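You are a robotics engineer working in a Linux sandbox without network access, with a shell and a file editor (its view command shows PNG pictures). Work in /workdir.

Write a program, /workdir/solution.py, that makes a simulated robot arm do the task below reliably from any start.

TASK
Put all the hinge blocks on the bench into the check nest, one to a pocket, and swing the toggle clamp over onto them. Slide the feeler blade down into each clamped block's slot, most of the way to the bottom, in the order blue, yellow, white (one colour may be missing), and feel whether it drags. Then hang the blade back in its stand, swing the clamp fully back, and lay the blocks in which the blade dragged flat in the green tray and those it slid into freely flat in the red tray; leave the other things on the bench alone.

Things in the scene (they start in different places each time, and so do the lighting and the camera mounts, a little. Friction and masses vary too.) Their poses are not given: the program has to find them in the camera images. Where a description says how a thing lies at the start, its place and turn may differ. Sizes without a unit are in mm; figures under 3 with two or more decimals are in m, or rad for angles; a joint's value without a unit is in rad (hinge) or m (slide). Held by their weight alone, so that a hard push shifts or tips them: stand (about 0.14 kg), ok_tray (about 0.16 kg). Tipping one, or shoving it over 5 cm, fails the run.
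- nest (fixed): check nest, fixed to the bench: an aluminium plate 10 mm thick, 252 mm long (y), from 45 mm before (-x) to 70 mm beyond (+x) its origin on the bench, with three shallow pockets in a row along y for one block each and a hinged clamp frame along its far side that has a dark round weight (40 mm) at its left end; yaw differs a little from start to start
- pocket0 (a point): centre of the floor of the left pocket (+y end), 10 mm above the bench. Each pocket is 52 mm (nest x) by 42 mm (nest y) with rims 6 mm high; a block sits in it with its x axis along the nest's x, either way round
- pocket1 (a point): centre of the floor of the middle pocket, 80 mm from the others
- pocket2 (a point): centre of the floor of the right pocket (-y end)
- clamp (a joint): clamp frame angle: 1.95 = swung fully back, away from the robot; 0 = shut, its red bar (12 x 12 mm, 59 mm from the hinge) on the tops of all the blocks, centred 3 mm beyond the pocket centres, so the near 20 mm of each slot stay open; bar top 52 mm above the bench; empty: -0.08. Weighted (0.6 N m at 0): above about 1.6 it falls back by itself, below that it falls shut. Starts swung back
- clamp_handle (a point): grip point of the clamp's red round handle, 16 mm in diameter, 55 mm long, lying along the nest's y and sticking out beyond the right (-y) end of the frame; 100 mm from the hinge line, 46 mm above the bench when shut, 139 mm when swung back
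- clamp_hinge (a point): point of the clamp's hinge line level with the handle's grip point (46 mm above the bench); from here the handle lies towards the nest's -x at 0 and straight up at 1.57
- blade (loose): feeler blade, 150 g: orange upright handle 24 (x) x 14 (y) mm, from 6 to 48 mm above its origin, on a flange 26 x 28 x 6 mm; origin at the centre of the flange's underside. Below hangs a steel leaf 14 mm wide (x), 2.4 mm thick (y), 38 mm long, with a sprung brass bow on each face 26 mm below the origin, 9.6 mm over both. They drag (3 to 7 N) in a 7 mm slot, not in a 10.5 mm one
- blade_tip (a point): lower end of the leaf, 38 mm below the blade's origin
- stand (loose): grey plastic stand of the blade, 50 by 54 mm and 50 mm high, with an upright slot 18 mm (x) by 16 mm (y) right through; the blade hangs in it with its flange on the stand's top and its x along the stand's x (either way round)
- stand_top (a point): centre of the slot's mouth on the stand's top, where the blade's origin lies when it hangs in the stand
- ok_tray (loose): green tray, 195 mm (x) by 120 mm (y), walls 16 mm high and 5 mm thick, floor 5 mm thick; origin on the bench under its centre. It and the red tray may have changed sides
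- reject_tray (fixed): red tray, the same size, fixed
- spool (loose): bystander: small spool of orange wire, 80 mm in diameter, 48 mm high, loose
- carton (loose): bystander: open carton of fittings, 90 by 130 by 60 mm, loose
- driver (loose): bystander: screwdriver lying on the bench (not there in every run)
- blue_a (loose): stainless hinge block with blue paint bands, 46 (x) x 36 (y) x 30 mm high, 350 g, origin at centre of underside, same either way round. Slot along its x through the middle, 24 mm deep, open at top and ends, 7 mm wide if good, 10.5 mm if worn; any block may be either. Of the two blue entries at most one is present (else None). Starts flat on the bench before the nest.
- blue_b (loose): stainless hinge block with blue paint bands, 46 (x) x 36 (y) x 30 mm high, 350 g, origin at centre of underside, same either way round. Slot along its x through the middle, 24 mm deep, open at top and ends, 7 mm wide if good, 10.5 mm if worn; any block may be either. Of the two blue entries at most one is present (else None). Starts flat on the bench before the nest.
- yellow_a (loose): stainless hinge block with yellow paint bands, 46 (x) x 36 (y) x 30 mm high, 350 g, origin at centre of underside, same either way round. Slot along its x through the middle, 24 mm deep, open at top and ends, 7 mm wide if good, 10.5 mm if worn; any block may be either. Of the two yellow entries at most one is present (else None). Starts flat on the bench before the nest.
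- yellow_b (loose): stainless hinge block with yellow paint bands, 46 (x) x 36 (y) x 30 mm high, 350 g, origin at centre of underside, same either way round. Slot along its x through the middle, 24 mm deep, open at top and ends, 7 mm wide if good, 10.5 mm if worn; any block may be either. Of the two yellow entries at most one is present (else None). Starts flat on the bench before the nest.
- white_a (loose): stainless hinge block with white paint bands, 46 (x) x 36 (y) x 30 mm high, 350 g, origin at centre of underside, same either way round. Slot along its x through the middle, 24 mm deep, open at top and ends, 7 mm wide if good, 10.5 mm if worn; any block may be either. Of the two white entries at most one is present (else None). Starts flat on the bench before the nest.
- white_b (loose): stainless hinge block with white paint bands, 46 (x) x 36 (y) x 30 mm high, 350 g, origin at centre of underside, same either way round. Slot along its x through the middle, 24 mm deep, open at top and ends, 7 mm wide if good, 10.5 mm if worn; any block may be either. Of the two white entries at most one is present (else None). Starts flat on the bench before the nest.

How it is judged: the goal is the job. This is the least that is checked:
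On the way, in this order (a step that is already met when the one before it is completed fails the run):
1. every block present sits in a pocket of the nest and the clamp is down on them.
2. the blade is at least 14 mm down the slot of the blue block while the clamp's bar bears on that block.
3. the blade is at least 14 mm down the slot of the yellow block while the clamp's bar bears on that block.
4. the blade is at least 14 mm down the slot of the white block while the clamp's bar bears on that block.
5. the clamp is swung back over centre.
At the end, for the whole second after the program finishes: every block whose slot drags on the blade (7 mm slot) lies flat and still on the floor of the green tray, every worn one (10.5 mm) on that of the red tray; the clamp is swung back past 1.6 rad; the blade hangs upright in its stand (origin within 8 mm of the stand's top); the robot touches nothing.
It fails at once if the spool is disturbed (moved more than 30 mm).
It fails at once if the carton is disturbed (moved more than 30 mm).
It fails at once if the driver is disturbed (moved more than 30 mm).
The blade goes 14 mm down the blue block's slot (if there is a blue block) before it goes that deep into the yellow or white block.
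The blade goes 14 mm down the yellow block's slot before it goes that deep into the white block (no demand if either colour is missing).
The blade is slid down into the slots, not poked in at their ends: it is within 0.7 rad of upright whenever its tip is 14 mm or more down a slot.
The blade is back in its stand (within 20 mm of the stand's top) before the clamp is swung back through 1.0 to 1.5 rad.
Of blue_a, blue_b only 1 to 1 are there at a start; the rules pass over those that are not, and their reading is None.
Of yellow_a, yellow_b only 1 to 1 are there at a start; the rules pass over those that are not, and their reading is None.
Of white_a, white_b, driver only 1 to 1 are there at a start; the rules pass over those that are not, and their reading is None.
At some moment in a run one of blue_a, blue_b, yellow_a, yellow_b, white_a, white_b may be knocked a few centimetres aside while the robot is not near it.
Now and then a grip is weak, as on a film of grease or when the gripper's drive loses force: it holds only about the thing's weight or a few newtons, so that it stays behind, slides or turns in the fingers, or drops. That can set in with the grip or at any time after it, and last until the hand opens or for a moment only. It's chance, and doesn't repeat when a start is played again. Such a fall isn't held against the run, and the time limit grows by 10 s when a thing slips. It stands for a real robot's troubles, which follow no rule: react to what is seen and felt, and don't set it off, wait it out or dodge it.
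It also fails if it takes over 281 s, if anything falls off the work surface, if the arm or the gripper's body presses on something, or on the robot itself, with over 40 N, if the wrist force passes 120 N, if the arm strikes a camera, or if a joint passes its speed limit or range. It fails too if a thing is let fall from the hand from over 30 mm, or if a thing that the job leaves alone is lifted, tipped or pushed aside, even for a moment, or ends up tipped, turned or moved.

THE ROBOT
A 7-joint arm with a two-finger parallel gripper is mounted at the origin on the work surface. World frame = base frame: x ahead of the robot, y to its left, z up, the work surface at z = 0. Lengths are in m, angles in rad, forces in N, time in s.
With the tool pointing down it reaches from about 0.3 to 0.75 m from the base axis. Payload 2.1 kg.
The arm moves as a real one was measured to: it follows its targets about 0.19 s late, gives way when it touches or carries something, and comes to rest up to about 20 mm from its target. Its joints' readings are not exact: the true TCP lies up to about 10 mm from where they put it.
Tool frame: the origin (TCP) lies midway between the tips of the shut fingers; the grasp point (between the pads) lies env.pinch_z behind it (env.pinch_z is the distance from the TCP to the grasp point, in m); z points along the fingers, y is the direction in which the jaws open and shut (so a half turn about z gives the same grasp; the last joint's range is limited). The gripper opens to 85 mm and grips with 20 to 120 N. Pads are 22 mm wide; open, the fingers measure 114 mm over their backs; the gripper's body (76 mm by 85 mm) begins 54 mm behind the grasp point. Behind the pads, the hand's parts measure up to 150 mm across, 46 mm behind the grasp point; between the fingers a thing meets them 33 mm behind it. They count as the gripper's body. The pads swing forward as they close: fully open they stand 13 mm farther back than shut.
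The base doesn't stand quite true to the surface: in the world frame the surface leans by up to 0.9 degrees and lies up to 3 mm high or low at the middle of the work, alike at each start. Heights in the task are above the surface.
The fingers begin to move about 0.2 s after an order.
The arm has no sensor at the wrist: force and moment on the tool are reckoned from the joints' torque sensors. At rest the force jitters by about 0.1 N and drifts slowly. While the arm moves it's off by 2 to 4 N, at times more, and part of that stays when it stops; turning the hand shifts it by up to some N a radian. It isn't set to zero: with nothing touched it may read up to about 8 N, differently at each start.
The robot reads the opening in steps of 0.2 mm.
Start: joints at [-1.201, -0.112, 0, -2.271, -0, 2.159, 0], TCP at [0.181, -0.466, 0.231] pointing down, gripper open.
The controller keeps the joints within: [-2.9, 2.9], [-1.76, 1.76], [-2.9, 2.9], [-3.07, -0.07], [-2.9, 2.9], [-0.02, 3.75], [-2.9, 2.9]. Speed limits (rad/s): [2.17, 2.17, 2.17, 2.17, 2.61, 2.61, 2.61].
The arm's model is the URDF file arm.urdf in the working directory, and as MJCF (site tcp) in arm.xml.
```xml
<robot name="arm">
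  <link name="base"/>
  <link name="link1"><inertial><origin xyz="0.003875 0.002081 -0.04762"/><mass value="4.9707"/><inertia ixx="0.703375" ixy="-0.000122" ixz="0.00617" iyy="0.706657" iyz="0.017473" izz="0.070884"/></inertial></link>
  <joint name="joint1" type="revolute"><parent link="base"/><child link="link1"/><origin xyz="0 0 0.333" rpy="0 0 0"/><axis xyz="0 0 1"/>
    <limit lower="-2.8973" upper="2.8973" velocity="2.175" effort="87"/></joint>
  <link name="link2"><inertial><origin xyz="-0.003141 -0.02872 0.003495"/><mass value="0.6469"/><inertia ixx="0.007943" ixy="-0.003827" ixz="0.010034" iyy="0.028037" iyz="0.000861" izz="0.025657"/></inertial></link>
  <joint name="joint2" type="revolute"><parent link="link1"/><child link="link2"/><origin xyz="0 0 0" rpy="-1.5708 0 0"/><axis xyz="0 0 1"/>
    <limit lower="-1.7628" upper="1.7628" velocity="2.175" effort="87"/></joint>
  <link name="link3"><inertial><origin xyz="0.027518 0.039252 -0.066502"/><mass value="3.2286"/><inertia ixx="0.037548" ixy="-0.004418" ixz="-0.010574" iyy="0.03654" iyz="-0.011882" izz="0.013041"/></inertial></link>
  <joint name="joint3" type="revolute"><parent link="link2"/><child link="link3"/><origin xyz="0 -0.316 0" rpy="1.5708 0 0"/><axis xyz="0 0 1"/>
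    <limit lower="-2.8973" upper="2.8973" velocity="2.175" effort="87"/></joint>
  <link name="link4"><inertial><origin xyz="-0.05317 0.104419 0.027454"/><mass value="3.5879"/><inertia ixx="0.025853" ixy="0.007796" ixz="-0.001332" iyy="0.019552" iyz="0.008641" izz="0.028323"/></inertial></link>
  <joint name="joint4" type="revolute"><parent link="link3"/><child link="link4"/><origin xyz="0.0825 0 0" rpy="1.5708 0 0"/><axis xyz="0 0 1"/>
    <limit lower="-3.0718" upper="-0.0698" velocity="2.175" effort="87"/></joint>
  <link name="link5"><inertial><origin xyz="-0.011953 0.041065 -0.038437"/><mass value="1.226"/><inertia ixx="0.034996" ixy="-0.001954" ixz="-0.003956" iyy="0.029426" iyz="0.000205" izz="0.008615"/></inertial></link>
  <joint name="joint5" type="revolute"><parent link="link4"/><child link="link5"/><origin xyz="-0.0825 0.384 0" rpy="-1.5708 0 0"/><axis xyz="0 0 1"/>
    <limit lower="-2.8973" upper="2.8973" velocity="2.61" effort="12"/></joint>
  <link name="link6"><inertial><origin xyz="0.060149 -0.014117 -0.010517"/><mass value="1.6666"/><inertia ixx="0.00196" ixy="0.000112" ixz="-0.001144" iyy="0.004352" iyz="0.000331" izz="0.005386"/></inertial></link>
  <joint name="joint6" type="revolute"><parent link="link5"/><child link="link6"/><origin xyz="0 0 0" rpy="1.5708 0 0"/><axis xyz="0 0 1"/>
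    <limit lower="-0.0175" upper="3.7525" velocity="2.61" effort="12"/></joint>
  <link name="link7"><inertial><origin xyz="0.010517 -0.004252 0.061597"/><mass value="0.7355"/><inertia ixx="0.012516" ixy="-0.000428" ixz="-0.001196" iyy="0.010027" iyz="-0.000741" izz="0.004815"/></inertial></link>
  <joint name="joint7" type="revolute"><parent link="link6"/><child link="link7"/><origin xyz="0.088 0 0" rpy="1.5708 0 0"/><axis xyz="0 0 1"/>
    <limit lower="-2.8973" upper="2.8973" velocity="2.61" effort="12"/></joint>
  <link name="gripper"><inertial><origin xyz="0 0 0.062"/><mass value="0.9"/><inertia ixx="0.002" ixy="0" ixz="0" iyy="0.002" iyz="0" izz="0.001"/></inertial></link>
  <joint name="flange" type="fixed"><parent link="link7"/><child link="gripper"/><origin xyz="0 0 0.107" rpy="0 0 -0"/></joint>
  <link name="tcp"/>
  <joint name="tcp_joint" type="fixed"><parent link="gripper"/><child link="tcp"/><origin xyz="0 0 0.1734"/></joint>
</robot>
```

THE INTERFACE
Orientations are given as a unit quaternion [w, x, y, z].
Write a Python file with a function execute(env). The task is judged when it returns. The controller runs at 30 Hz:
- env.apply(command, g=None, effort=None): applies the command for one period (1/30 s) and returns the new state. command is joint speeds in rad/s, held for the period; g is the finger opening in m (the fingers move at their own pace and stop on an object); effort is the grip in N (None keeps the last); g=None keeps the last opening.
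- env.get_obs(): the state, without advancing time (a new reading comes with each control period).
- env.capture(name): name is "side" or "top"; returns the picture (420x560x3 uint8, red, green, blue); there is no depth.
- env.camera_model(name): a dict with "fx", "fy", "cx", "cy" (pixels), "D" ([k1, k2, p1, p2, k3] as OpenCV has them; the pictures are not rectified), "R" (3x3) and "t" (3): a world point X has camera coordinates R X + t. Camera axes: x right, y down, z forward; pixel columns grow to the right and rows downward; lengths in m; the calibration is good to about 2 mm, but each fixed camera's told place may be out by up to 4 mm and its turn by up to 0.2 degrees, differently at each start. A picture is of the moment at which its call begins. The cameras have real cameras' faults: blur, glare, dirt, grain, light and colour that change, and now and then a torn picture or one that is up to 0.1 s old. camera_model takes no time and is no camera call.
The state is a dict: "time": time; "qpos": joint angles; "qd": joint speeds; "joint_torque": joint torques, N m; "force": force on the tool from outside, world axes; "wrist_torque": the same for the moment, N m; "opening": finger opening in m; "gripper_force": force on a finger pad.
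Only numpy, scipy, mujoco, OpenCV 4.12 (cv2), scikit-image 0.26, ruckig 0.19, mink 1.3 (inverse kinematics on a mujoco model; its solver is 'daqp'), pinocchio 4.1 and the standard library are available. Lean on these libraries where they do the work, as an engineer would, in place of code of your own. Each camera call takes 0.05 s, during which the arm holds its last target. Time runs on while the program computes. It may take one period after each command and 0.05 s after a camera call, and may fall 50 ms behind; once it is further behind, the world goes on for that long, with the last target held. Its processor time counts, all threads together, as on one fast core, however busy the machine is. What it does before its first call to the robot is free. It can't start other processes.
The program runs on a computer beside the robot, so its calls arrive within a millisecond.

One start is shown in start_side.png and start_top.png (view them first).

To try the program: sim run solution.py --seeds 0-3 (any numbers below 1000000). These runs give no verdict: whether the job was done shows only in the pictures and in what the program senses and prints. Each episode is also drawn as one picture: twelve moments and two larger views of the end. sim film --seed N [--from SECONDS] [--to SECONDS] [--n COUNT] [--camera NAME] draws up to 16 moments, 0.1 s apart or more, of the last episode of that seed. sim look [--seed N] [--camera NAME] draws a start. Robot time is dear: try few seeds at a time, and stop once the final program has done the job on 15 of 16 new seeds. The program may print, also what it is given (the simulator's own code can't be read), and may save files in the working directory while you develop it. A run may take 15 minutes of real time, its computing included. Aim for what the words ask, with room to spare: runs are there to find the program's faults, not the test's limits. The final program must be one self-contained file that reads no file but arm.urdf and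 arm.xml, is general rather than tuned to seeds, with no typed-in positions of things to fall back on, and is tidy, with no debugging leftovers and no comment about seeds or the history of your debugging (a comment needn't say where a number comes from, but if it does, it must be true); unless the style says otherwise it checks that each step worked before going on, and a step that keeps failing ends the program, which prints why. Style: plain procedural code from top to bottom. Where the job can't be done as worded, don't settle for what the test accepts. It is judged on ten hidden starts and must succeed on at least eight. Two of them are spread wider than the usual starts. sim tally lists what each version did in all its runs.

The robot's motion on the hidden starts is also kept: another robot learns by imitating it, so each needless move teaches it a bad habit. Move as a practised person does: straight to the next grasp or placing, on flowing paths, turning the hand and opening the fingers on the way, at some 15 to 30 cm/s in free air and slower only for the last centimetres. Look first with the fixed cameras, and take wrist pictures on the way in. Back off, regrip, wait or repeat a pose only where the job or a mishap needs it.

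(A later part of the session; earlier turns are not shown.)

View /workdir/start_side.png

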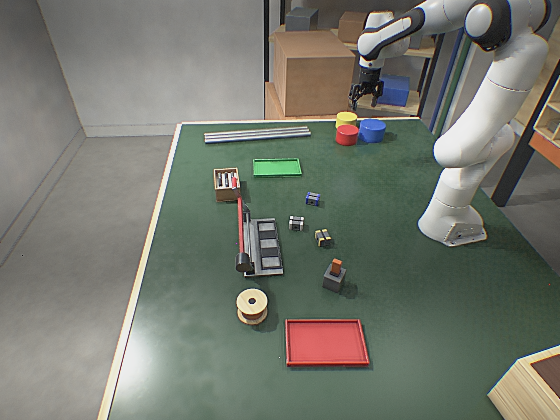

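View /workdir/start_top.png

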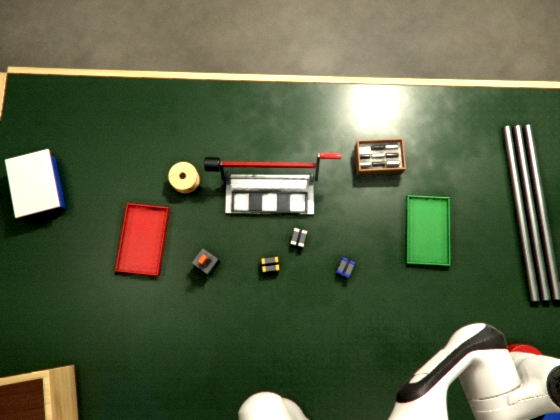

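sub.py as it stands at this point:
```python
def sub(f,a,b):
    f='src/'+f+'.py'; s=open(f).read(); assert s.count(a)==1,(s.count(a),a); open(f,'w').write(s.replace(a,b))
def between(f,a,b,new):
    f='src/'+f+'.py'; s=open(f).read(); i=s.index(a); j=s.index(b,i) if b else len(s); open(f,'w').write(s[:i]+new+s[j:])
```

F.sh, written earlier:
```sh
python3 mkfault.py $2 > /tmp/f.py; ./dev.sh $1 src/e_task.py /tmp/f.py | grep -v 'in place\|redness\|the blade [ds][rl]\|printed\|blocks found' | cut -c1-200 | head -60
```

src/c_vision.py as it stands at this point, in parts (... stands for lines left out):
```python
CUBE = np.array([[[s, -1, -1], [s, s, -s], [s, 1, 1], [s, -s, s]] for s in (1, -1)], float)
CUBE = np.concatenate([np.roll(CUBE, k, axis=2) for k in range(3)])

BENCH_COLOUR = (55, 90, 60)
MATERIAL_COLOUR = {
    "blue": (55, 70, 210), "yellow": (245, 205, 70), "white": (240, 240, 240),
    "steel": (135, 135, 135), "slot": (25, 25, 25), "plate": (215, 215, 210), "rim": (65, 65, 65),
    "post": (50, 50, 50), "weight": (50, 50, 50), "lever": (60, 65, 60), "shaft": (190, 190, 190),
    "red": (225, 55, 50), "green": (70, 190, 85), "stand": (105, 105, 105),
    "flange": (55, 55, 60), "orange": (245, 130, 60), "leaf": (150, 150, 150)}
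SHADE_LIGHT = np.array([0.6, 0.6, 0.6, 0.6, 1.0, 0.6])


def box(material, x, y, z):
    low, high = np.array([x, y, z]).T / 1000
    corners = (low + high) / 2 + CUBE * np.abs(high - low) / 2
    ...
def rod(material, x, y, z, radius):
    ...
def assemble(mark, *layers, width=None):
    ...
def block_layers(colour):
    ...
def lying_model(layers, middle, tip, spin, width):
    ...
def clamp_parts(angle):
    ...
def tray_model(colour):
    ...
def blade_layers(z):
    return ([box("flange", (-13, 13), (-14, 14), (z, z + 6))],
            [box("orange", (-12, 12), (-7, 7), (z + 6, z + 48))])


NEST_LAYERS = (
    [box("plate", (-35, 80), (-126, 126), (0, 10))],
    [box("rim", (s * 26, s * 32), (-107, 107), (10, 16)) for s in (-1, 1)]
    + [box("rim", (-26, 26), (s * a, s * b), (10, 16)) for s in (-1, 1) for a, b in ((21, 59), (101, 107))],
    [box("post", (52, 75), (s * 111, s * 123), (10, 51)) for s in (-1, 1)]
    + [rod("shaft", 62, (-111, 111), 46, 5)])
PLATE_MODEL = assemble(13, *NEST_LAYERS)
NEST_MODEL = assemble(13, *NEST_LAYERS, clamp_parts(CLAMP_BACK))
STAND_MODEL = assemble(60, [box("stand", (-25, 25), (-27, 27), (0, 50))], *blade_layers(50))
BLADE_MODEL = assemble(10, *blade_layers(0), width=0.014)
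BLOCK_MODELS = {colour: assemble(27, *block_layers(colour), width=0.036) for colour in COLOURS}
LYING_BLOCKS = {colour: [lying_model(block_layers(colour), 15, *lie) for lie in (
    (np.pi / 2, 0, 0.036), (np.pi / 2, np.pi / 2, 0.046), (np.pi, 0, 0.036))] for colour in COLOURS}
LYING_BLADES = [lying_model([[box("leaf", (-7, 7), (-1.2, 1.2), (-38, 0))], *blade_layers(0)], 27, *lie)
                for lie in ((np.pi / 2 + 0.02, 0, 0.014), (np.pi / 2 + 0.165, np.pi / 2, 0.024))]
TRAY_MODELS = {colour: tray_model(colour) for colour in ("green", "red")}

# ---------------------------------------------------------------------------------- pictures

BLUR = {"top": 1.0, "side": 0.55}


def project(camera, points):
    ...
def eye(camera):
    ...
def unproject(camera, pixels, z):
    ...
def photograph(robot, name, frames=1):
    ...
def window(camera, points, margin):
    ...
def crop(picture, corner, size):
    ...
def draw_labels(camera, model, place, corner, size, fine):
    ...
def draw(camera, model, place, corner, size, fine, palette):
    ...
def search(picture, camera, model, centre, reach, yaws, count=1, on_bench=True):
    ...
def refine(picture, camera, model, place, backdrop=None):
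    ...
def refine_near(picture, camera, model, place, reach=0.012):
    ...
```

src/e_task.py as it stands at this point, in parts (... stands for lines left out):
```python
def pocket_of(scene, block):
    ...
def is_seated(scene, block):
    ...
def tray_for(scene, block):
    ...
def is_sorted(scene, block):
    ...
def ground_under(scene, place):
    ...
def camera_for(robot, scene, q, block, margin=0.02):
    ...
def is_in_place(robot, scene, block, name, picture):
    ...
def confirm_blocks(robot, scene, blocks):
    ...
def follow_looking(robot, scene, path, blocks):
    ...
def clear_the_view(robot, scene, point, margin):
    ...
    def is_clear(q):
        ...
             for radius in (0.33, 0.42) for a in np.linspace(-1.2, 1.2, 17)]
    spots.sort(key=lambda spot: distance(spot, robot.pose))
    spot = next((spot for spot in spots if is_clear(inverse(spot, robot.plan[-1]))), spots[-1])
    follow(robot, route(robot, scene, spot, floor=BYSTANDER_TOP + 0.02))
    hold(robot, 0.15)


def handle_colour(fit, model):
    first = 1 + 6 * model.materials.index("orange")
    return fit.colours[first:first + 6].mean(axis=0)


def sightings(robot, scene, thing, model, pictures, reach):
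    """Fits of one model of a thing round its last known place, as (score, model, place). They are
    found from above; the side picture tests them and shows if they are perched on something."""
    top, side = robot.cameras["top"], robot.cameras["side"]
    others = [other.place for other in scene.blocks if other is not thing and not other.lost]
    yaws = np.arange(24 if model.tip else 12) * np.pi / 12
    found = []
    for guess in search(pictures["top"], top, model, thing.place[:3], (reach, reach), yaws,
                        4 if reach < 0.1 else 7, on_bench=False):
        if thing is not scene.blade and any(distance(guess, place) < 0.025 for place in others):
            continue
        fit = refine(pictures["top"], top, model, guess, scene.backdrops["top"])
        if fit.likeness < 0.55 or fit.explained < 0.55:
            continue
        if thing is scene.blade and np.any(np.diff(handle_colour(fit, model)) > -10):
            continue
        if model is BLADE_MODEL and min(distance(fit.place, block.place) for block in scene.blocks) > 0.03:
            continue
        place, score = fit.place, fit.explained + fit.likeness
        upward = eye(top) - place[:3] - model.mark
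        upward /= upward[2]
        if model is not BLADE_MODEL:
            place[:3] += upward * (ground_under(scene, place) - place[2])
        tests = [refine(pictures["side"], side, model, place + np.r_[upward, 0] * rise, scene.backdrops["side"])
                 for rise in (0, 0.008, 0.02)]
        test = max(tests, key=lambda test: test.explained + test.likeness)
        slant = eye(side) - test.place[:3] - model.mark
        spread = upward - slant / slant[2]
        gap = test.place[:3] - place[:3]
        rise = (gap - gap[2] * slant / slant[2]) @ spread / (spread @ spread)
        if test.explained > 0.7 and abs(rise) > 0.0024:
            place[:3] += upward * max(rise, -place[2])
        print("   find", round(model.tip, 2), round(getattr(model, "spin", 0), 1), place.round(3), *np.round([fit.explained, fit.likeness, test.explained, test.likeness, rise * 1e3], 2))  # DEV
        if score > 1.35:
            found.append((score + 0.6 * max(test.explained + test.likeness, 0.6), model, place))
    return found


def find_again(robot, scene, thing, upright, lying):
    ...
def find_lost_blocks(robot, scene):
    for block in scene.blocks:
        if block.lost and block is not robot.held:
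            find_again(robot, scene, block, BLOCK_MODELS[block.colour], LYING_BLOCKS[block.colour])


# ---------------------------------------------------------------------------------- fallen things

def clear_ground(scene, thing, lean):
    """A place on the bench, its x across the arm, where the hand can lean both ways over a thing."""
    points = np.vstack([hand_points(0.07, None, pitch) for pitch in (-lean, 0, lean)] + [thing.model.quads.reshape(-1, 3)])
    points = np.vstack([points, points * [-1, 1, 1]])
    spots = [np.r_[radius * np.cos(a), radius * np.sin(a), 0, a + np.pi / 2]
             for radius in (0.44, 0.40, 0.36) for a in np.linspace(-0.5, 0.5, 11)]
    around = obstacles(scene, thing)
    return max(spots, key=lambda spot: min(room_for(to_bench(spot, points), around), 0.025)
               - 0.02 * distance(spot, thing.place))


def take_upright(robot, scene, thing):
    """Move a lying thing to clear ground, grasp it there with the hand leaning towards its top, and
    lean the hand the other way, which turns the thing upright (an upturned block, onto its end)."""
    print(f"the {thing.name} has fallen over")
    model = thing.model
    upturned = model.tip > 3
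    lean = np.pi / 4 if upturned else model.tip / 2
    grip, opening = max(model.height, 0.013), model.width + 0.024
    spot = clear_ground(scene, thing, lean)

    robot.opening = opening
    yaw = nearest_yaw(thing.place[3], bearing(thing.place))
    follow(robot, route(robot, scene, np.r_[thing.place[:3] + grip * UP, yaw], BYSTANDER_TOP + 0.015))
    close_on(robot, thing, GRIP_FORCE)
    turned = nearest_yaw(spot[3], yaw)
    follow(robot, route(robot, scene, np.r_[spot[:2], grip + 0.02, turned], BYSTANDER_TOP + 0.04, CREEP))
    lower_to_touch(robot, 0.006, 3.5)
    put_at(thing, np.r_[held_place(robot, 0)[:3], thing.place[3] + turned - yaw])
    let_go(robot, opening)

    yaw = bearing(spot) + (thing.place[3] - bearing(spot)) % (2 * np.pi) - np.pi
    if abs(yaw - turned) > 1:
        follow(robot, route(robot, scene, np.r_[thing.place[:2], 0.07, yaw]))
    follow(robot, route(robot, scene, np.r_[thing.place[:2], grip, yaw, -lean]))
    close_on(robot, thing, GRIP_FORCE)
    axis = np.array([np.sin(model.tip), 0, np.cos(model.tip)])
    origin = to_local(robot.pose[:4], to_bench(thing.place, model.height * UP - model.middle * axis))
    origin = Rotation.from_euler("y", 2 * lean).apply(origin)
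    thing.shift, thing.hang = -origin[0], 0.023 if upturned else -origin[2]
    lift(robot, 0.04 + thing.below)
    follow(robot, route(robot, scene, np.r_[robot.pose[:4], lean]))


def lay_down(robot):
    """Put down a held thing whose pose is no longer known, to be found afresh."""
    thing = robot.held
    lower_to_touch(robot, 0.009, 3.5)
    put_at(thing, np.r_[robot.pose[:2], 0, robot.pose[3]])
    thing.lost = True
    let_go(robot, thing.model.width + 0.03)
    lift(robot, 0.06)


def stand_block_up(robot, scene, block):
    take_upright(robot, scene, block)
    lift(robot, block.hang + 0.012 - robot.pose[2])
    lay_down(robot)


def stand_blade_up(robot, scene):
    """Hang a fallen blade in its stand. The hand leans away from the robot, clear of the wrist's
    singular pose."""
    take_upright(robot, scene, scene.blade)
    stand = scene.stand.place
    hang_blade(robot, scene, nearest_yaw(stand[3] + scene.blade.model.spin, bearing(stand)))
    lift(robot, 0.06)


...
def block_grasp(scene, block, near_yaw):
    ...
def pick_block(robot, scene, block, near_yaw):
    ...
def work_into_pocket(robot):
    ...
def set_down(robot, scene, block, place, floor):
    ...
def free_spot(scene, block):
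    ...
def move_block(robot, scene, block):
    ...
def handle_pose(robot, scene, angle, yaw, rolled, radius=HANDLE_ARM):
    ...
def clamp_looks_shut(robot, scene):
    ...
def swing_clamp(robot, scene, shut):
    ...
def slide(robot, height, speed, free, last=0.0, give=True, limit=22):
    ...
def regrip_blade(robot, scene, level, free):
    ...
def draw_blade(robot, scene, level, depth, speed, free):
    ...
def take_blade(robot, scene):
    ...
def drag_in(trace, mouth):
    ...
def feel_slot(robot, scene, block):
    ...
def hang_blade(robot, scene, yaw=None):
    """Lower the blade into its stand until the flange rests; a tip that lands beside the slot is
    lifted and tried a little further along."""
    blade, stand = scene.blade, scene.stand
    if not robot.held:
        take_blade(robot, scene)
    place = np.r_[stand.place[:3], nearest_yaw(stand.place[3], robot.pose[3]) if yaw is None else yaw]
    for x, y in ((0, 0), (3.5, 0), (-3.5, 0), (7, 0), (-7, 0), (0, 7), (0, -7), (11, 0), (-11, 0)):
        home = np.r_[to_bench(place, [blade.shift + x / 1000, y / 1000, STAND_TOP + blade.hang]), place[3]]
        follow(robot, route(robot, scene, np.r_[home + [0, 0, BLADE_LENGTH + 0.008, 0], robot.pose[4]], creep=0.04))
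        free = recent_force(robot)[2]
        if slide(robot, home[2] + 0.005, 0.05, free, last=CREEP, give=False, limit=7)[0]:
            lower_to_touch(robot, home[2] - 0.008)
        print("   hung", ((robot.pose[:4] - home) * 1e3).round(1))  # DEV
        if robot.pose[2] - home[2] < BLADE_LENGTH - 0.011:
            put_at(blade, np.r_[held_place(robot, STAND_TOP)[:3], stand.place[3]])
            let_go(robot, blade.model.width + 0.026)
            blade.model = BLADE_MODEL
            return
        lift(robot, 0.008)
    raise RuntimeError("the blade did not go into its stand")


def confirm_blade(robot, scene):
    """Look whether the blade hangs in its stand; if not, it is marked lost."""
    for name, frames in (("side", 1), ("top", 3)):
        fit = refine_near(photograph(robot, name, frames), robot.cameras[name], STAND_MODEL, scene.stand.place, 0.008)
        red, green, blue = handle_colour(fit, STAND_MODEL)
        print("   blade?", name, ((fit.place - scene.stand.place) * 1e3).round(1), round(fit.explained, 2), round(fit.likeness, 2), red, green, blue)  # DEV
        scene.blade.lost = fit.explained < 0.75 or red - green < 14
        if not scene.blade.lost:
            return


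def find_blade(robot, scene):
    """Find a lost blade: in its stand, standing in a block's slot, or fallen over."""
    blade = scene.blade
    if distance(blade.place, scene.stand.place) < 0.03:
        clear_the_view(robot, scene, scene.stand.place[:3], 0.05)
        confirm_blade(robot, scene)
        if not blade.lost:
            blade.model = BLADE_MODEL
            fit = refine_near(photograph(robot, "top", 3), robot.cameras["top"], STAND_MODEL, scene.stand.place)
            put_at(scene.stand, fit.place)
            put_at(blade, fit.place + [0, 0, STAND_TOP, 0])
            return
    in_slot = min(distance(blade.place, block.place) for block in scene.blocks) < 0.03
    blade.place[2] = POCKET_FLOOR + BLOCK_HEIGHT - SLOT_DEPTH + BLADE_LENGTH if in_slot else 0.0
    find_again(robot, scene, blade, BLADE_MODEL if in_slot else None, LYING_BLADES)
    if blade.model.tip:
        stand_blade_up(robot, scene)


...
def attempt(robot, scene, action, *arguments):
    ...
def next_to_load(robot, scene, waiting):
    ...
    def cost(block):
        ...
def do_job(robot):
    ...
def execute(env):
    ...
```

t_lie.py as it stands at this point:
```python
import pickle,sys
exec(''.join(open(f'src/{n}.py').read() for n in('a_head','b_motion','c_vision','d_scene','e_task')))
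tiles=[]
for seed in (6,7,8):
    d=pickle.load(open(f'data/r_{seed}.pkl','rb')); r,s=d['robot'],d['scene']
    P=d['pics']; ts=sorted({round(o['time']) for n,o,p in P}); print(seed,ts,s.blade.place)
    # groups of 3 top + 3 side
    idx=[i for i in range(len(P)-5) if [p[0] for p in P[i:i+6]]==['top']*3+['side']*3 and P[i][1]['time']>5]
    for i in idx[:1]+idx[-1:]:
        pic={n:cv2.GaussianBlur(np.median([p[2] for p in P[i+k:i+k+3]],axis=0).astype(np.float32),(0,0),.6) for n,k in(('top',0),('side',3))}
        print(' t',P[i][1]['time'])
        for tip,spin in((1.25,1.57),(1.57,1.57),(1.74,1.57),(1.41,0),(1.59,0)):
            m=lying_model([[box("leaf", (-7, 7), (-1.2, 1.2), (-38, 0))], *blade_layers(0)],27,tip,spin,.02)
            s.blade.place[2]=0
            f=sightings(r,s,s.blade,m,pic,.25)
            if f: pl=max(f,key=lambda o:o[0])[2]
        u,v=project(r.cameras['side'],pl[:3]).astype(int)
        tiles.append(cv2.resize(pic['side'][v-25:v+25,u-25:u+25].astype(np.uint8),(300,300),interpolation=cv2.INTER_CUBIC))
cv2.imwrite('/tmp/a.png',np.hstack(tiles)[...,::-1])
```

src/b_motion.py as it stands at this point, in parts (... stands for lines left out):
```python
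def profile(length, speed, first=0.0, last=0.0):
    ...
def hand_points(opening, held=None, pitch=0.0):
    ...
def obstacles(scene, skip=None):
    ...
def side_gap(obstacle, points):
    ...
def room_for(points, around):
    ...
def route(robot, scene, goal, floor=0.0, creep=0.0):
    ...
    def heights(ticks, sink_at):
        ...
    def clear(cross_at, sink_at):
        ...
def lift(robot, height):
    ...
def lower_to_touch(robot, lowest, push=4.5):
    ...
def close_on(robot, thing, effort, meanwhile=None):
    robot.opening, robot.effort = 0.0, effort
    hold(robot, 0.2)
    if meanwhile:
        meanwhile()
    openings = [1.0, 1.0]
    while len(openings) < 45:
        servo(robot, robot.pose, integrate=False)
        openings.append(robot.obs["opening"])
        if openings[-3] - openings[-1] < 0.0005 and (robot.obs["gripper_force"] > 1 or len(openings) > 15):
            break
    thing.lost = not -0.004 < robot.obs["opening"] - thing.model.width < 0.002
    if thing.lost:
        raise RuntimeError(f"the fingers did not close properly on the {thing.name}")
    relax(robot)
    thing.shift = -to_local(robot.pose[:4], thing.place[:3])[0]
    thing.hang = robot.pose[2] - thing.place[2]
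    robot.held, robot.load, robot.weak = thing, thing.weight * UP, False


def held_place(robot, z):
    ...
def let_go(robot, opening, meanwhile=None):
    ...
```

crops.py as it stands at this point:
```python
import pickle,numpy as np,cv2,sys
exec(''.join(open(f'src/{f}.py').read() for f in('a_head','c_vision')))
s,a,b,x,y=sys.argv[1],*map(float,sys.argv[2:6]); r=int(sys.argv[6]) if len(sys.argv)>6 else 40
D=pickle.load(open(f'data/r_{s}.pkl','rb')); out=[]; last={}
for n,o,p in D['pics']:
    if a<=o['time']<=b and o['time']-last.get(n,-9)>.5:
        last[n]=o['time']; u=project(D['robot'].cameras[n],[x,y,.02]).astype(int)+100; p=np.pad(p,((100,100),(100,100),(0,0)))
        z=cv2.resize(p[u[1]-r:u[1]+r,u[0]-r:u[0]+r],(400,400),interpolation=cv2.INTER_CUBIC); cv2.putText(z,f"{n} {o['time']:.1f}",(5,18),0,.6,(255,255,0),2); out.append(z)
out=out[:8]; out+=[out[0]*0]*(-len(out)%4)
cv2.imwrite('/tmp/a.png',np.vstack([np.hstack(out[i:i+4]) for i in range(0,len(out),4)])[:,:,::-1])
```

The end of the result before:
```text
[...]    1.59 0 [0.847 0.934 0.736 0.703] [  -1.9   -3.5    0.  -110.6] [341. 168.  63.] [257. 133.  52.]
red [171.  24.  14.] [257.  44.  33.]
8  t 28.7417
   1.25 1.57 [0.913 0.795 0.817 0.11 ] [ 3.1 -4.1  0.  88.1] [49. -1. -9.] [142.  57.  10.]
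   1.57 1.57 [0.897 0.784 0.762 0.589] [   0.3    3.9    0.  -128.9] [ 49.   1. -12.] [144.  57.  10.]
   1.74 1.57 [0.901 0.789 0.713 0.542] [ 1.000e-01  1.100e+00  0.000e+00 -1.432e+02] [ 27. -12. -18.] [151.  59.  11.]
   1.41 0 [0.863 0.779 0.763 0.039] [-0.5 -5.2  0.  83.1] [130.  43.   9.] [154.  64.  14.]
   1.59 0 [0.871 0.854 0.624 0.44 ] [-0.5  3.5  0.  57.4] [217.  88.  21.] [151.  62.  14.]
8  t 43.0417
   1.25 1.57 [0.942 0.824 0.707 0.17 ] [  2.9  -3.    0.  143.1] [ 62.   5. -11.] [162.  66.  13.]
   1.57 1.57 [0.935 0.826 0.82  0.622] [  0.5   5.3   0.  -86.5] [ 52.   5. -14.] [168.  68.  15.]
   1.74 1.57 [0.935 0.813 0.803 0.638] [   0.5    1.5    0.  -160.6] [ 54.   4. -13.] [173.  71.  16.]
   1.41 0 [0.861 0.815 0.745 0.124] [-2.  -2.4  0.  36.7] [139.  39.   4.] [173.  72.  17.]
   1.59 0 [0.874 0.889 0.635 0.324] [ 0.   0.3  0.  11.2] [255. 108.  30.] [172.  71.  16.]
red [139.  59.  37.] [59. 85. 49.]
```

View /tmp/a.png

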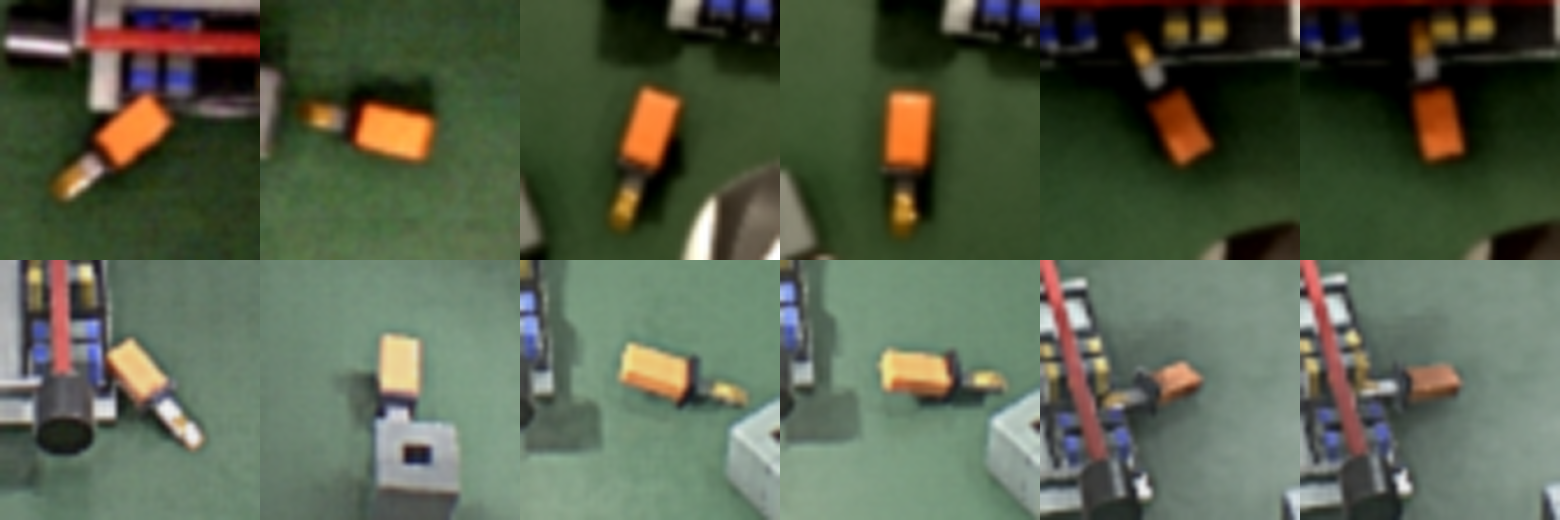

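```bash
cd /workdir; export OMP_NUM_THREADS=1; python3 - <<'E'
from sub import *
between('c_vision','LYING_BLADES =','TRAY_MODELS =','''LEAF = [box("leaf", (-7, 7), (-1.2, 1.2), (-15, 0)), box("brass", (-7, 7), (-1.2, 1.2), (-38, -15))]
LYING_BLADE, BLADE_ON_EDGE = (lying_model([LEAF, *blade_layers(0)], 27, *lie)
                              for lie in ((1.246, np.pi / 2, 0.024), (1.414, 0, 0.014)))
''')
sub('c_vision','"leaf": (150, 150, 150)}','"leaf": (150, 150, 150), "brass": (190, 130, 40)}')
sub('e_task','''        if thing is scene.blade and np.any(np.diff(handle_colour(fit, model)) > -10):
            continue
''','''        if thing is scene.blade and not handle_is_orange(fit, model):
            continue
''')
sub('e_task','''def handle_colour(fit, model):
    first = 1 + 6 * model.materials.index("orange")
    return fit.colours[first:first + 6].mean(axis=0)
''','''def handle_is_orange(fit, model):
    red, green, blue = fit.colours[5 + 6 * model.materials.index("orange")]
    return red - green > 14 and green - blue > 0.15 * (red - blue)
''')
sub('e_task','''        red, green, blue = handle_colour(fit, STAND_MODEL)
''','''        first = 1 + 6 * STAND_MODEL.materials.index("orange")
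        red, green, blue = fit.colours[first:first + 6].mean(axis=0)
''')
sub('e_task','BLADE_MODEL if in_slot else None, LYING_BLADES)','BLADE_MODEL if in_slot else None, [LYING_BLADE])')
E
cat > t_lie3.py <<'E'
import pickle,sys,glob
exec(''.join(open(f'src/{n}.py').read() for n in('a_head','b_motion','c_vision','d_scene','e_task')))
for seed in (6,7,8):
    d=pickle.load(open(f'data/r_{seed}.pkl','rb')); r,s=d['robot'],d['scene']
    P=d['pics']
    idx=[i for i in range(len(P)-5) if [p[0] for p in P[i:i+6]]==['top']*3+['side']*3 and P[i][1]['time']>5]
    for i in idx:
        pic={n:cv2.GaussianBlur(np.median([p[2] for p in P[i+k:i+k+3]],axis=0).astype(np.float32),(0,0),.6) for n,k in(('top',0),('side',3))}
        print(seed,' t',P[i][1]['time']); s.blade.place[2]=0
        sightings(r,s,s.blade,LYING_BLADE,pic,.25)
# orange test on hanging blades
for f in sorted(glob.glob('data/r_*.pkl')):
    try:
        d=pickle.load(open(f,'rb')); r,s=d['robot'],d['scene']; P=d['pics']; out=[]
        for n,k in (('side',3),('top',0)):
            fit=refine_near(cv2.GaussianBlur(P[k][2].astype(np.float32),(0,0),.6),r.cameras[n],STAND_MODEL,s.stand.place,.008)
            out.append((handle_is_orange(fit,STAND_MODEL),fit.colours[5+6*STAND_MODEL.materials.index('orange')].round()))
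        print(f,*out)
    except Exception as e: print(f,e)
E
python3 t_lie3.py
```

```text
6  t 25.95
   find 1.25 1.6 [0.568 0.061 0.    5.378] 0.96 0.85 0.92 0.76 -2.35
6  t 65.4333
   find 1.25 1.6 [0.363 0.119 0.    4.505] 0.96 0.75 0.9 0.67 -3.14
6  t 70.925
   find 1.25 1.6 [0.37  0.12  0.    4.523] 0.96 0.8 0.9 0.71 -2.32
6  t 75.6833
   find 1.25 1.6 [0.376 0.117 0.    4.49 ] 0.96 0.81 0.91 0.82 -2.96
7  t 24.4083
   find 1.25 1.6 [0.464 0.132 0.    6.015] 0.96 0.83 0.93 0.75 -1.02
7  t 29.3167
   find 1.25 1.6 [0.463 0.136 0.    6.1  ] 0.95 0.79 0.94 0.77 -1.65
7  t 34.2583
   find 1.25 1.6 [ 0.463  0.139  0.    -0.073] 0.95 0.79 0.94 0.79 -1.15
7  t 39.2083
   find 1.25 1.6 [0.462 0.142 0.    0.01 ] 0.95 0.79 0.94 0.78 -1.94
8  t 28.7417
   find 1.25 1.6 [ 0.483 -0.045  0.004  0.509] 0.93 0.77 0.87 0.04 3.73
8  t 33.5667
   find 1.25 1.6 [ 0.483 -0.044  0.     3.386] 0.95 0.84 0.57 0.39 0.65
8  t 38.3333
   find 1.25 1.6 [ 0.486 -0.043  0.     3.372] 0.93 0.74 0.55 0.33 1.86
8  t 43.0417
   find 1.25 1.6 [ 0.484 -0.041  0.     3.317] 0.93 0.84 0.6 0.33 4.29
data/r_0.pkl (np.True_, array([234., 197., 127.])) (np.True_, array([280., 217., 128.]))
data/r_1.pkl (np.True_, array([235., 210., 150.])) (np.True_, array([273., 226., 131.]))
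data/r_11.pkl (np.True_, array([220., 142., 111.])) (np.False_, array([262., 259., 205.]))
data/r_19.pkl (np.False_, array([234., 223., 210.])) (np.True_, array([263., 121.,  61.]))
data/r_2.pkl (np.True_, array([236., 200., 137.])) (np.True_, array([272., 188., 102.]))
data/r_3.pkl (np.True_, array([232., 161.,  99.])) (np.True_, array([275., 178., 101.]))
data/r_4.pkl (np.True_, array([221., 134.,  90.])) (np.True_, array([266., 136.,  59.]))
data/r_5.pkl (np.False_, array([234., 234., 204.])) (np.True_, array([270., 232., 166.]))
data/r_6.pkl (np.True_, array([238., 218., 148.])) (np.True_, array([269., 186.,  89.]))
data/r_7.pkl (np.False_, array([236., 224., 149.])) (np.True_, array([267., 161.,  77.]))
data/r_8.pkl (np.True_, array([229., 189., 156.])) (np.True_, array([224., 101.,  33.]))
```

```bash
cd /workdir; export OMP_NUM_THREADS=1; python3 - <<'E'
from sub import *
sub('e_task','return red - green > 14 and green - blue > 0.15 * (red - blue)','return red - blue > 40 and green - blue > 0.15 * (red - blue)')
sub('b_motion','''    thing.lost = not -0.004''','''    if thing.model is LYING_BLADE and robot.obs["opening"] < 0.019:
        thing.model = BLADE_ON_EDGE
    thing.lost = not -0.004''')
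between('e_task','def take_upright','def lay_down','''def move_to_clear_ground(robot, scene, thing):
    """Carry a lying thing to where the hand can lean both ways over it, and lay it across the arm."""
    print(f"the {thing.name} has fallen over")
    points = [hand_points(0.07, None, pitch) for pitch in (-np.pi / 4, 0, np.pi / 4)]
    points = np.vstack(points + [thing.model.quads.reshape(-1, 3) * [s, 1, 1] for s in (-1, 1)])
    spots = [np.r_[radius * np.cos(a), radius * np.sin(a), 0, a + np.pi / 2]
             for radius in (0.44, 0.40, 0.36) for a in np.linspace(-0.5, 0.5, 11)]
    around = obstacles(scene, thing)
    spot = max(spots, key=lambda spot: min(room_for(to_bench(spot, points), around), 0.025)
               - 0.02 * distance(spot, thing.place))

    robot.opening = opening = thing.model.width + 0.024
    yaw = nearest_yaw(thing.place[3], bearing(thing.place))
    follow(robot, route(robot, scene, np.r_[thing.place[:3] + 0.012 * UP, yaw], BYSTANDER_TOP + 0.015))
    close_on(robot, thing, GRIP_FORCE)
    turned = nearest_yaw(spot[3], yaw)
    follow(robot, route(robot, scene, np.r_[spot[:2], 0.035, turned], BYSTANDER_TOP + 0.04, CREEP))
    lower_to_touch(robot, 0.005, 3.5)
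    put_at(thing, np.r_[held_place(robot, 0)[:3], thing.place[3] + turned - yaw])
    let_go(robot, opening)


def take_upright(robot, scene, thing):
    """Grasp a lying thing with the hand leaning towards its top, then lean the hand the other way,
    which turns the thing upright (an upturned block, onto its end)."""
    upturned = thing.model.tip > 3
    lean = min(thing.model.tip / 2, np.pi / 4)
    yaw = bearing(thing.place) + (thing.place[3] - bearing(thing.place)) % (2 * np.pi) - np.pi
    robot.opening = thing.model.width + 0.024
    if abs(yaw - robot.pose[3]) > 1 or distance(thing.place, robot.pose) > 0.01:
        follow(robot, route(robot, scene, np.r_[thing.place[:2], 0.07, yaw]))
    follow(robot, route(robot, scene, np.r_[thing.place[:2], min(thing.model.height, 0.018), yaw, -lean]))
    close_on(robot, thing, GRIP_FORCE)

    model = thing.model
    swing = np.pi / 2 if upturned else model.tip
    axis = np.array([np.sin(model.tip), 0, np.cos(model.tip)])
    origin = to_local(robot.pose[:4], to_bench(thing.place, model.height * UP - model.middle * axis))
    origin = Rotation.from_euler("y", swing).apply(origin)
    thing.shift, thing.hang = -origin[0], 0.023 if upturned else -origin[2]
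    lift(robot, 0.04 + thing.below)
    follow(robot, route(robot, scene, np.r_[robot.pose[:4], swing - lean]))


''')
between('e_task','def clear_ground','def move_to_clear_ground','')
sub('e_task','''def stand_block_up(robot, scene, block):
''','''def stand_block_up(robot, scene, block):
    move_to_clear_ground(robot, scene, block)
''')
sub('e_task','''    take_upright(robot, scene, scene.blade)
''','''    move_to_clear_ground(robot, scene, scene.blade)
    find_again(robot, scene, scene.blade, None, [LYING_BLADE])
    take_upright(robot, scene, scene.blade)
''')
sub('e_task','robot.pose[2] - home[2] < BLADE_LENGTH - 0.011','robot.pose[2] - home[2] < BLADE_LENGTH / 2')
E
bash F.sh 6 blade:1:1.3; bash F.sh 7 blade:1:0.9
```

```text
seed 6: ran (99.14 s, 2.71 s of it while the program computed)
  peaks (forces smoothed over 0.04 s; joint_speed as a share of its limit): {'wrist_N': 20.05, 'joint_speed': 0.61}
    [7.4]    set down blue block -0.0 0.7
    [12.6]    set down yellow block -0.2 0.7
    [17.7]    clamp 0.1033 [-2.6  2.3 -0.3  0.5  0.7  2.2]
    [22.5] FAULT ['blade', '1', '1.3'] [ 0.473  0.143  0.139 -0.114  0.     0.   ]
    [25.8]    find 1.25 1.6 [0.545 0.038 0.    5.134] 0.89 0.56 0.82 0.63 -5.55
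    [25.8] the blade has fallen over
    [35.5] the blade is nowhere to be seen
    [37.0]    find 1.25 1.6 [0.437 0.002 0.006 1.657] 0.94 0.58 0.88 0.48 6.24
    [37.0] the blade has fallen over
    [44.4]    find 1.25 1.6 [ 4.370e-01 -2.000e-03  0.000e+00  4.636e+00] 0.89 0.56 0.87 0.6 -2.95
    [58.5]    hung [-0.3 -0.3 31.   0. ]
    [60.9]    hung [-0.4 -0.6 -1.8  0. ]
    [65.0] taking a fresh grip on the blade
    [71.1]    drag blue block 9.07 0.0196 14.1
    [74.6]    drag yellow block 7.9 0.0187 14.0
    [77.8]    hung [-0.7 -0.1 -0.2 -0. ]
    [80.9]    blade? side [ -3.3   1.3  -0.  -26.3] 0.93 0.67 172.63155208012543 139.35158220748966 91.28206419608908
    [83.1]    clamp 0.1002 [-0.3 -3.2 -0.7 -0.5 -3.3  1.6]
    [89.4]    set down yellow block 0.2 0.2
    [96.3]    set down blue block 0.0 0.4
    [97.7] done
    weak: [(22.8, 'blade', 0), (65.0, 'blade', 32)]
seed 6 drawn, picture: /workdir/pics/film_62_6.png
seed 7: ran (80.94 s, 1.41 s of it while the program computed)
  peaks (forces smoothed over 0.04 s; joint_speed as a share of its limit): {'wrist_N': 11.27, 'joint_speed': 0.59}
    [6.8]    set down blue block -0.4 -0.1
    [11.6]    set down yellow block -0.6 -0.4
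    [16.9]    clamp 0.1026 [-1.9  2.3 -0.3  1.3 -0.6 -1.6]
    [21.2] FAULT ['blade', '1', '0.9'] [0.404 0.214 0.128 0.447 0.    0.   ]
    [24.4]    find 1.25 1.6 [ 0.457  0.134  0.    -0.078] 0.96 0.81 0.95 0.8 -1.07
    [24.4] the blade has fallen over
    [32.2]    find 1.25 1.6 [4.020e-01 1.000e-03 0.000e+00 4.707e+00] 0.98 0.9 0.94 0.83 -2.11
    [44.3]    hung [-0.2  0.4  3.2  0. ]
    [53.9]    drag blue block 6.99 0.0192 10.5
    [57.4]    drag yellow block 7.28 0.0191 12.1
    [60.4]    hung [-0.4 -0.  -0.1  0. ]
    [63.3]    blade? side [ -2.6  -0.2   0.  -12.2] 0.95 0.65 209.72916620117545 165.2948015559849 105.4650008567869
    [65.5]    clamp 0.1002 [-0.2 -2.9 -0.8 -0.2  1.9 -1.6]
    [71.7]    set down yellow block 0.2 0.3
    [78.1]    set down blue block 0.1 0.3
    [79.5] done
    weak: [(21.5, 'blade', 0)]
seed 7 drawn, picture: /workdir/pics/film_63_7.png
```

```bash
cd /workdir; export OMP_NUM_THREADS=1; cat > t_lie4.py <<'E'
import pickle,sys,glob
exec(''.join(open(f'src/{n}.py').read() for n in('a_head','b_motion','c_vision','d_scene','e_task')))
d=pickle.load(open(f'data/r_6.pkl','rb')); r,s=d['robot'],d['scene']
P=d['pics']; tiles=[]
idx=[i for i in range(len(P)-5) if [p[0] for p in P[i:i+6]]==['top']*3+['side']*3 and P[i][1]['time']>5]
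for i in idx:
    pic={n:cv2.GaussianBlur(np.median([p[2] for p in P[i+k:i+k+3]],axis=0).astype(np.float32),(0,0),.6) for n,k in(('top',0),('side',3))}
    t=P[i][1]['time']; c=np.r_[.545,.038,0] if t<27 else np.r_[.437,0,0]
    print(' t',t)
    for g in search(pic['top'],r.cameras['top'],LYING_BLADE,c,(.08,.08),np.arange(24)*np.pi/12,2,False):
      for k in (0,1):
        f=refine(pic['top'],r.cameras['top'],LYING_BLADE,g+[0,0,0,k*np.pi],s.backdrops['top']); print(f.place.round(3),round(f.explained,2),round(f.likeness,2),handle_is_orange(f,LYING_BLADE))
    u,v=project(r.cameras['top'],c).astype(int)
    tiles.append(cv2.resize(pic['top'][v-38:v+38,u-38:u+38].astype(np.uint8),(300,300),interpolation=cv2.INTER_CUBIC))
cv2.imwrite('/tmp/a.png',np.hstack(tiles)[...,::-1])
E
python3 t_lie4.py
```

View /tmp/a.png

```text
 t 25.8
[0.545 0.039 0.    5.144] 0.89 0.58 True
[0.544 0.042 0.    8.421] 0.94 0.55 True
[0.626 0.081 0.    1.077] 0.37 0.29 False
[0.625 0.08  0.    4.077] 0.56 0.37 False
 t 33.6083
[4.370e-01 2.000e-03 0.000e+00 4.642e+00] 0.88 0.59 True
[4.37e-01 3.00e-03 0.00e+00 7.88e+00] 0.94 0.52 True
[ 0.436 -0.091  0.     5.167] 0.31 0.37 False
[ 0.44  -0.083  0.     8.419] 0.26 0.04 False
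 t 35.4667
[0.437 0.003 0.    1.611] 0.94 0.51 True
[4.370e-01 2.000e-03 0.000e+00 4.641e+00] 0.85 0.57 True
[4.790e-01 2.000e-03 0.000e+00 3.179e+00] 0.69 0.28 False
[4.920e-01 3.000e-03 0.000e+00 6.306e+00] 0.93 -0.04 False
 t 36.9833
[0.437 0.003 0.    1.596] 0.93 0.51 True
[4.370e-01 2.000e-03 0.000e+00 4.646e+00] 0.86 0.57 True
[ 0.367 -0.014  0.     3.989] 0.36 0.33 False
[ 0.369 -0.011  0.     6.847] 0.4 0.26 False
 t 37.45
[0.437 0.003 0.    1.61 ] 0.94 0.53 True
[4.380e-01 2.000e-03 0.000e+00 4.644e+00] 0.86 0.58 True
[0.471 0.06  0.    3.57 ] 0.61 0.29 False
[0.477 0.053 0.    6.318] 0.71 0.08 False
 t 44.4
[ 4.370e-01 -2.000e-03  0.000e+00  4.636e+00] 0.89 0.55 True
[0.436 0.    0.    7.877] 0.94 0.51 True
[ 0.36  -0.043  0.     2.466] 0.73 0.26 False
[ 0.361 -0.044  0.     5.605] 0.86 0.34 False
```

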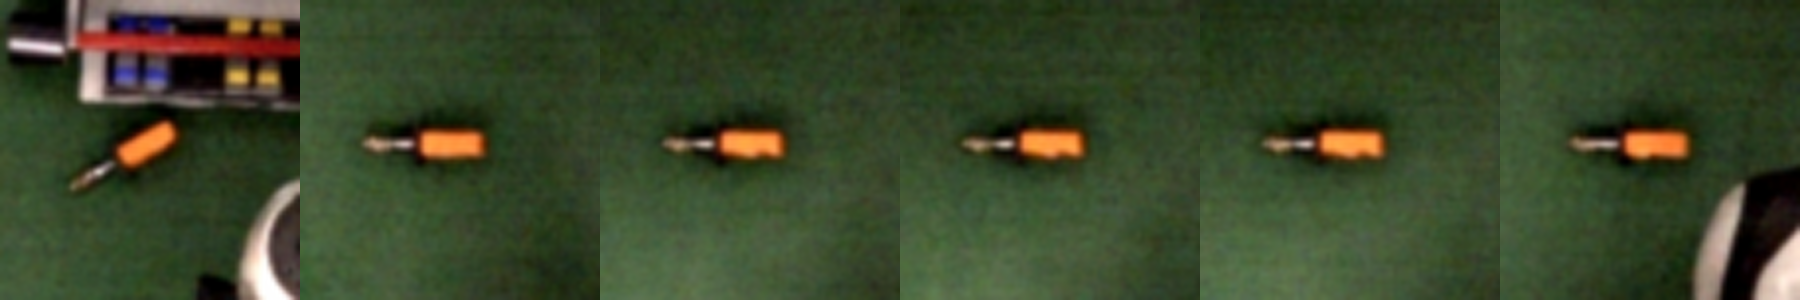

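```bash
cd /workdir; export OMP_NUM_THREADS=1; python3 - <<'E'
from sub import *
between('c_vision','LEAF =','TRAY_MODELS =','''LEAF = [box("leaf", (-7, 7), (-1.2, 1.2), (-15, 0)), box("brass", (-7, 7), (-2.5, 2.5), (-36, -15))]
LYING_BLADES = [lying_model([LEAF, *blade_layers(0)], 27, *lie)
                for lie in ((1.246, np.pi / 2, 0.024), (1.414, 0, 0.014))]
''')
sub('b_motion','''    if thing.model is LYING_BLADE and robot.obs["opening"] < 0.019:
        thing.model = BLADE_ON_EDGE
''','''    if thing.name == "blade" and thing.model.tip:
        thing.model = min(LYING_BLADES, key=lambda model: abs(model.width - robot.obs["opening"]))
''')
s=open('src/e_task.py').read().replace('[LYING_BLADE]','LYING_BLADES'); open('src/e_task.py','w').write(s)
sub('e_task','robot.opening = opening = thing.model.width + 0.024','robot.opening = opening = thing.model.width + 0.03')
sub('e_task','    robot.opening = thing.model.width + 0.024','    robot.opening = thing.model.width + 0.03')
E
cat > t_lie3.py <<'E'
import pickle,sys,glob
exec(''.join(open(f'src/{n}.py').read() for n in('a_head','b_motion','c_vision','d_scene','e_task')))
import builtins
for seed in (6,7,8):
    d=pickle.load(open(f'data/r_{seed}.pkl','rb')); r,s=d['robot'],d['scene']
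    P=d['pics']
    idx=[i for i in range(len(P)-5) if [p[0] for p in P[i:i+6]]==['top']*3+['side']*3 and P[i][1]['time']>5]
    for i in idx:
        pic={n:cv2.GaussianBlur(np.median([p[2] for p in P[i+k:i+k+3]],axis=0).astype(np.float32),(0,0),.6) for n,k in(('top',0),('side',3))}
        print(seed,' t',P[i][1]['time']); s.blade.place=np.r_[.47,.04,0,0]
        for m in LYING_BLADES: sightings(r,s,s.blade,m,pic,.12)
E
python3 t_lie3.py
```

```text
6  t 25.8
   find 1.25 1.6 [0.545 0.039 0.    5.135] 0.89 0.59 0.82 0.64 -5.83
   find 1.41 0 [0.549 0.041 0.    5.23 ] 0.97 0.94 0.93 0.86 -1.73
6  t 33.6083
   find 1.25 1.6 [4.370e-01 2.000e-03 0.000e+00 4.643e+00] 0.87 0.6 0.85 0.62 -2.8
   find 1.41 0 [0.441 0.    0.    4.709] 0.97 0.9 0.96 0.87 -0.97
6  t 35.4667
   find 1.25 1.6 [0.436 0.003 0.006 1.68 ] 0.93 0.56 0.85 0.52 5.93
   find 1.41 0 [0.441 0.    0.    4.683] 0.96 0.91 0.96 0.87 -1.2
6  t 36.9833
   find 1.25 1.6 [0.437 0.003 0.006 1.713] 0.94 0.57 0.84 0.5 5.87
   find 1.41 0 [4.410e-01 1.000e-03 0.000e+00 4.697e+00] 0.96 0.9 0.96 0.88 -0.92
6  t 37.45
   find 1.25 1.6 [0.437 0.003 0.006 1.678] 0.94 0.57 0.86 0.53 6.13
   find 1.41 0 [0.441 0.    0.    4.716] 0.96 0.91 0.96 0.88 -1.28
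6  t 44.4
   find 1.25 1.6 [ 4.370e-01 -1.000e-03  0.000e+00  4.648e+00] 0.88 0.58 0.88 0.63 -3.24
   find 1.41 0 [ 4.41e-01 -2.00e-03  0.00e+00  4.71e+00] 0.96 0.9 0.96 0.88 -0.18
7  t 24.3917
   find 1.25 1.6 [ 0.456  0.134  0.    -0.074] 0.96 0.82 0.95 0.8 -2.12
   find 1.41 0 [ 0.458  0.138  0.004 -0.014] 0.92 0.89 0.84 0.71 3.71
   find 1.41 0 [0.403 0.132 0.    3.278] 0.74 0.62 0.77 0.15 -4.5
   find 1.41 0 [5.340e-01 2.000e-03 1.400e-02 4.649e+00] 0.78 0.68 0.57 0.54 -7.7
7  t 32.25
   find 1.25 1.6 [4.020e-01 1.000e-03 0.000e+00 4.707e+00] 0.98 0.9 0.95 0.84 -3.19
   find 1.41 0 [0.405 0.    0.    4.738] 0.92 0.82 0.89 0.73 1.24
8  t 28.7417
   find 1.25 1.6 [ 0.483 -0.045  0.     0.513] 0.93 0.78 0.82 0.08 1.96
   find 1.41 0 [ 0.483 -0.049  0.     3.642] 0.9 0.78 0.75 0.37 1.97
   find 1.41 0 [ 0.518 -0.026  0.     3.599] 0.71 0.64 0.37 0.18 -7.99
8  t 33.5667
   find 1.25 1.6 [ 0.484 -0.044  0.     3.395] 0.95 0.82 0.61 0.41 0.98
   find 1.41 0 [ 0.487 -0.046  0.003  0.324] 0.91 0.88 0.74 -0.01 3.37
8  t 38.3333
   find 1.25 1.6 [ 0.487 -0.043  0.     3.381] 0.93 0.66 0.56 0.35 1.66
   find 1.41 0 [ 0.487 -0.045  0.     0.259] 0.87 0.82 0.56 0.1 1.4
8  t 43.0417
   find 1.25 1.6 [ 0.485 -0.041  0.     3.319] 0.93 0.81 0.6 0.37 1.32
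   find 1.41 0 [ 0.483 -0.045  0.     3.397] 0.88 0.81 0.7 0.38 -0.94
```

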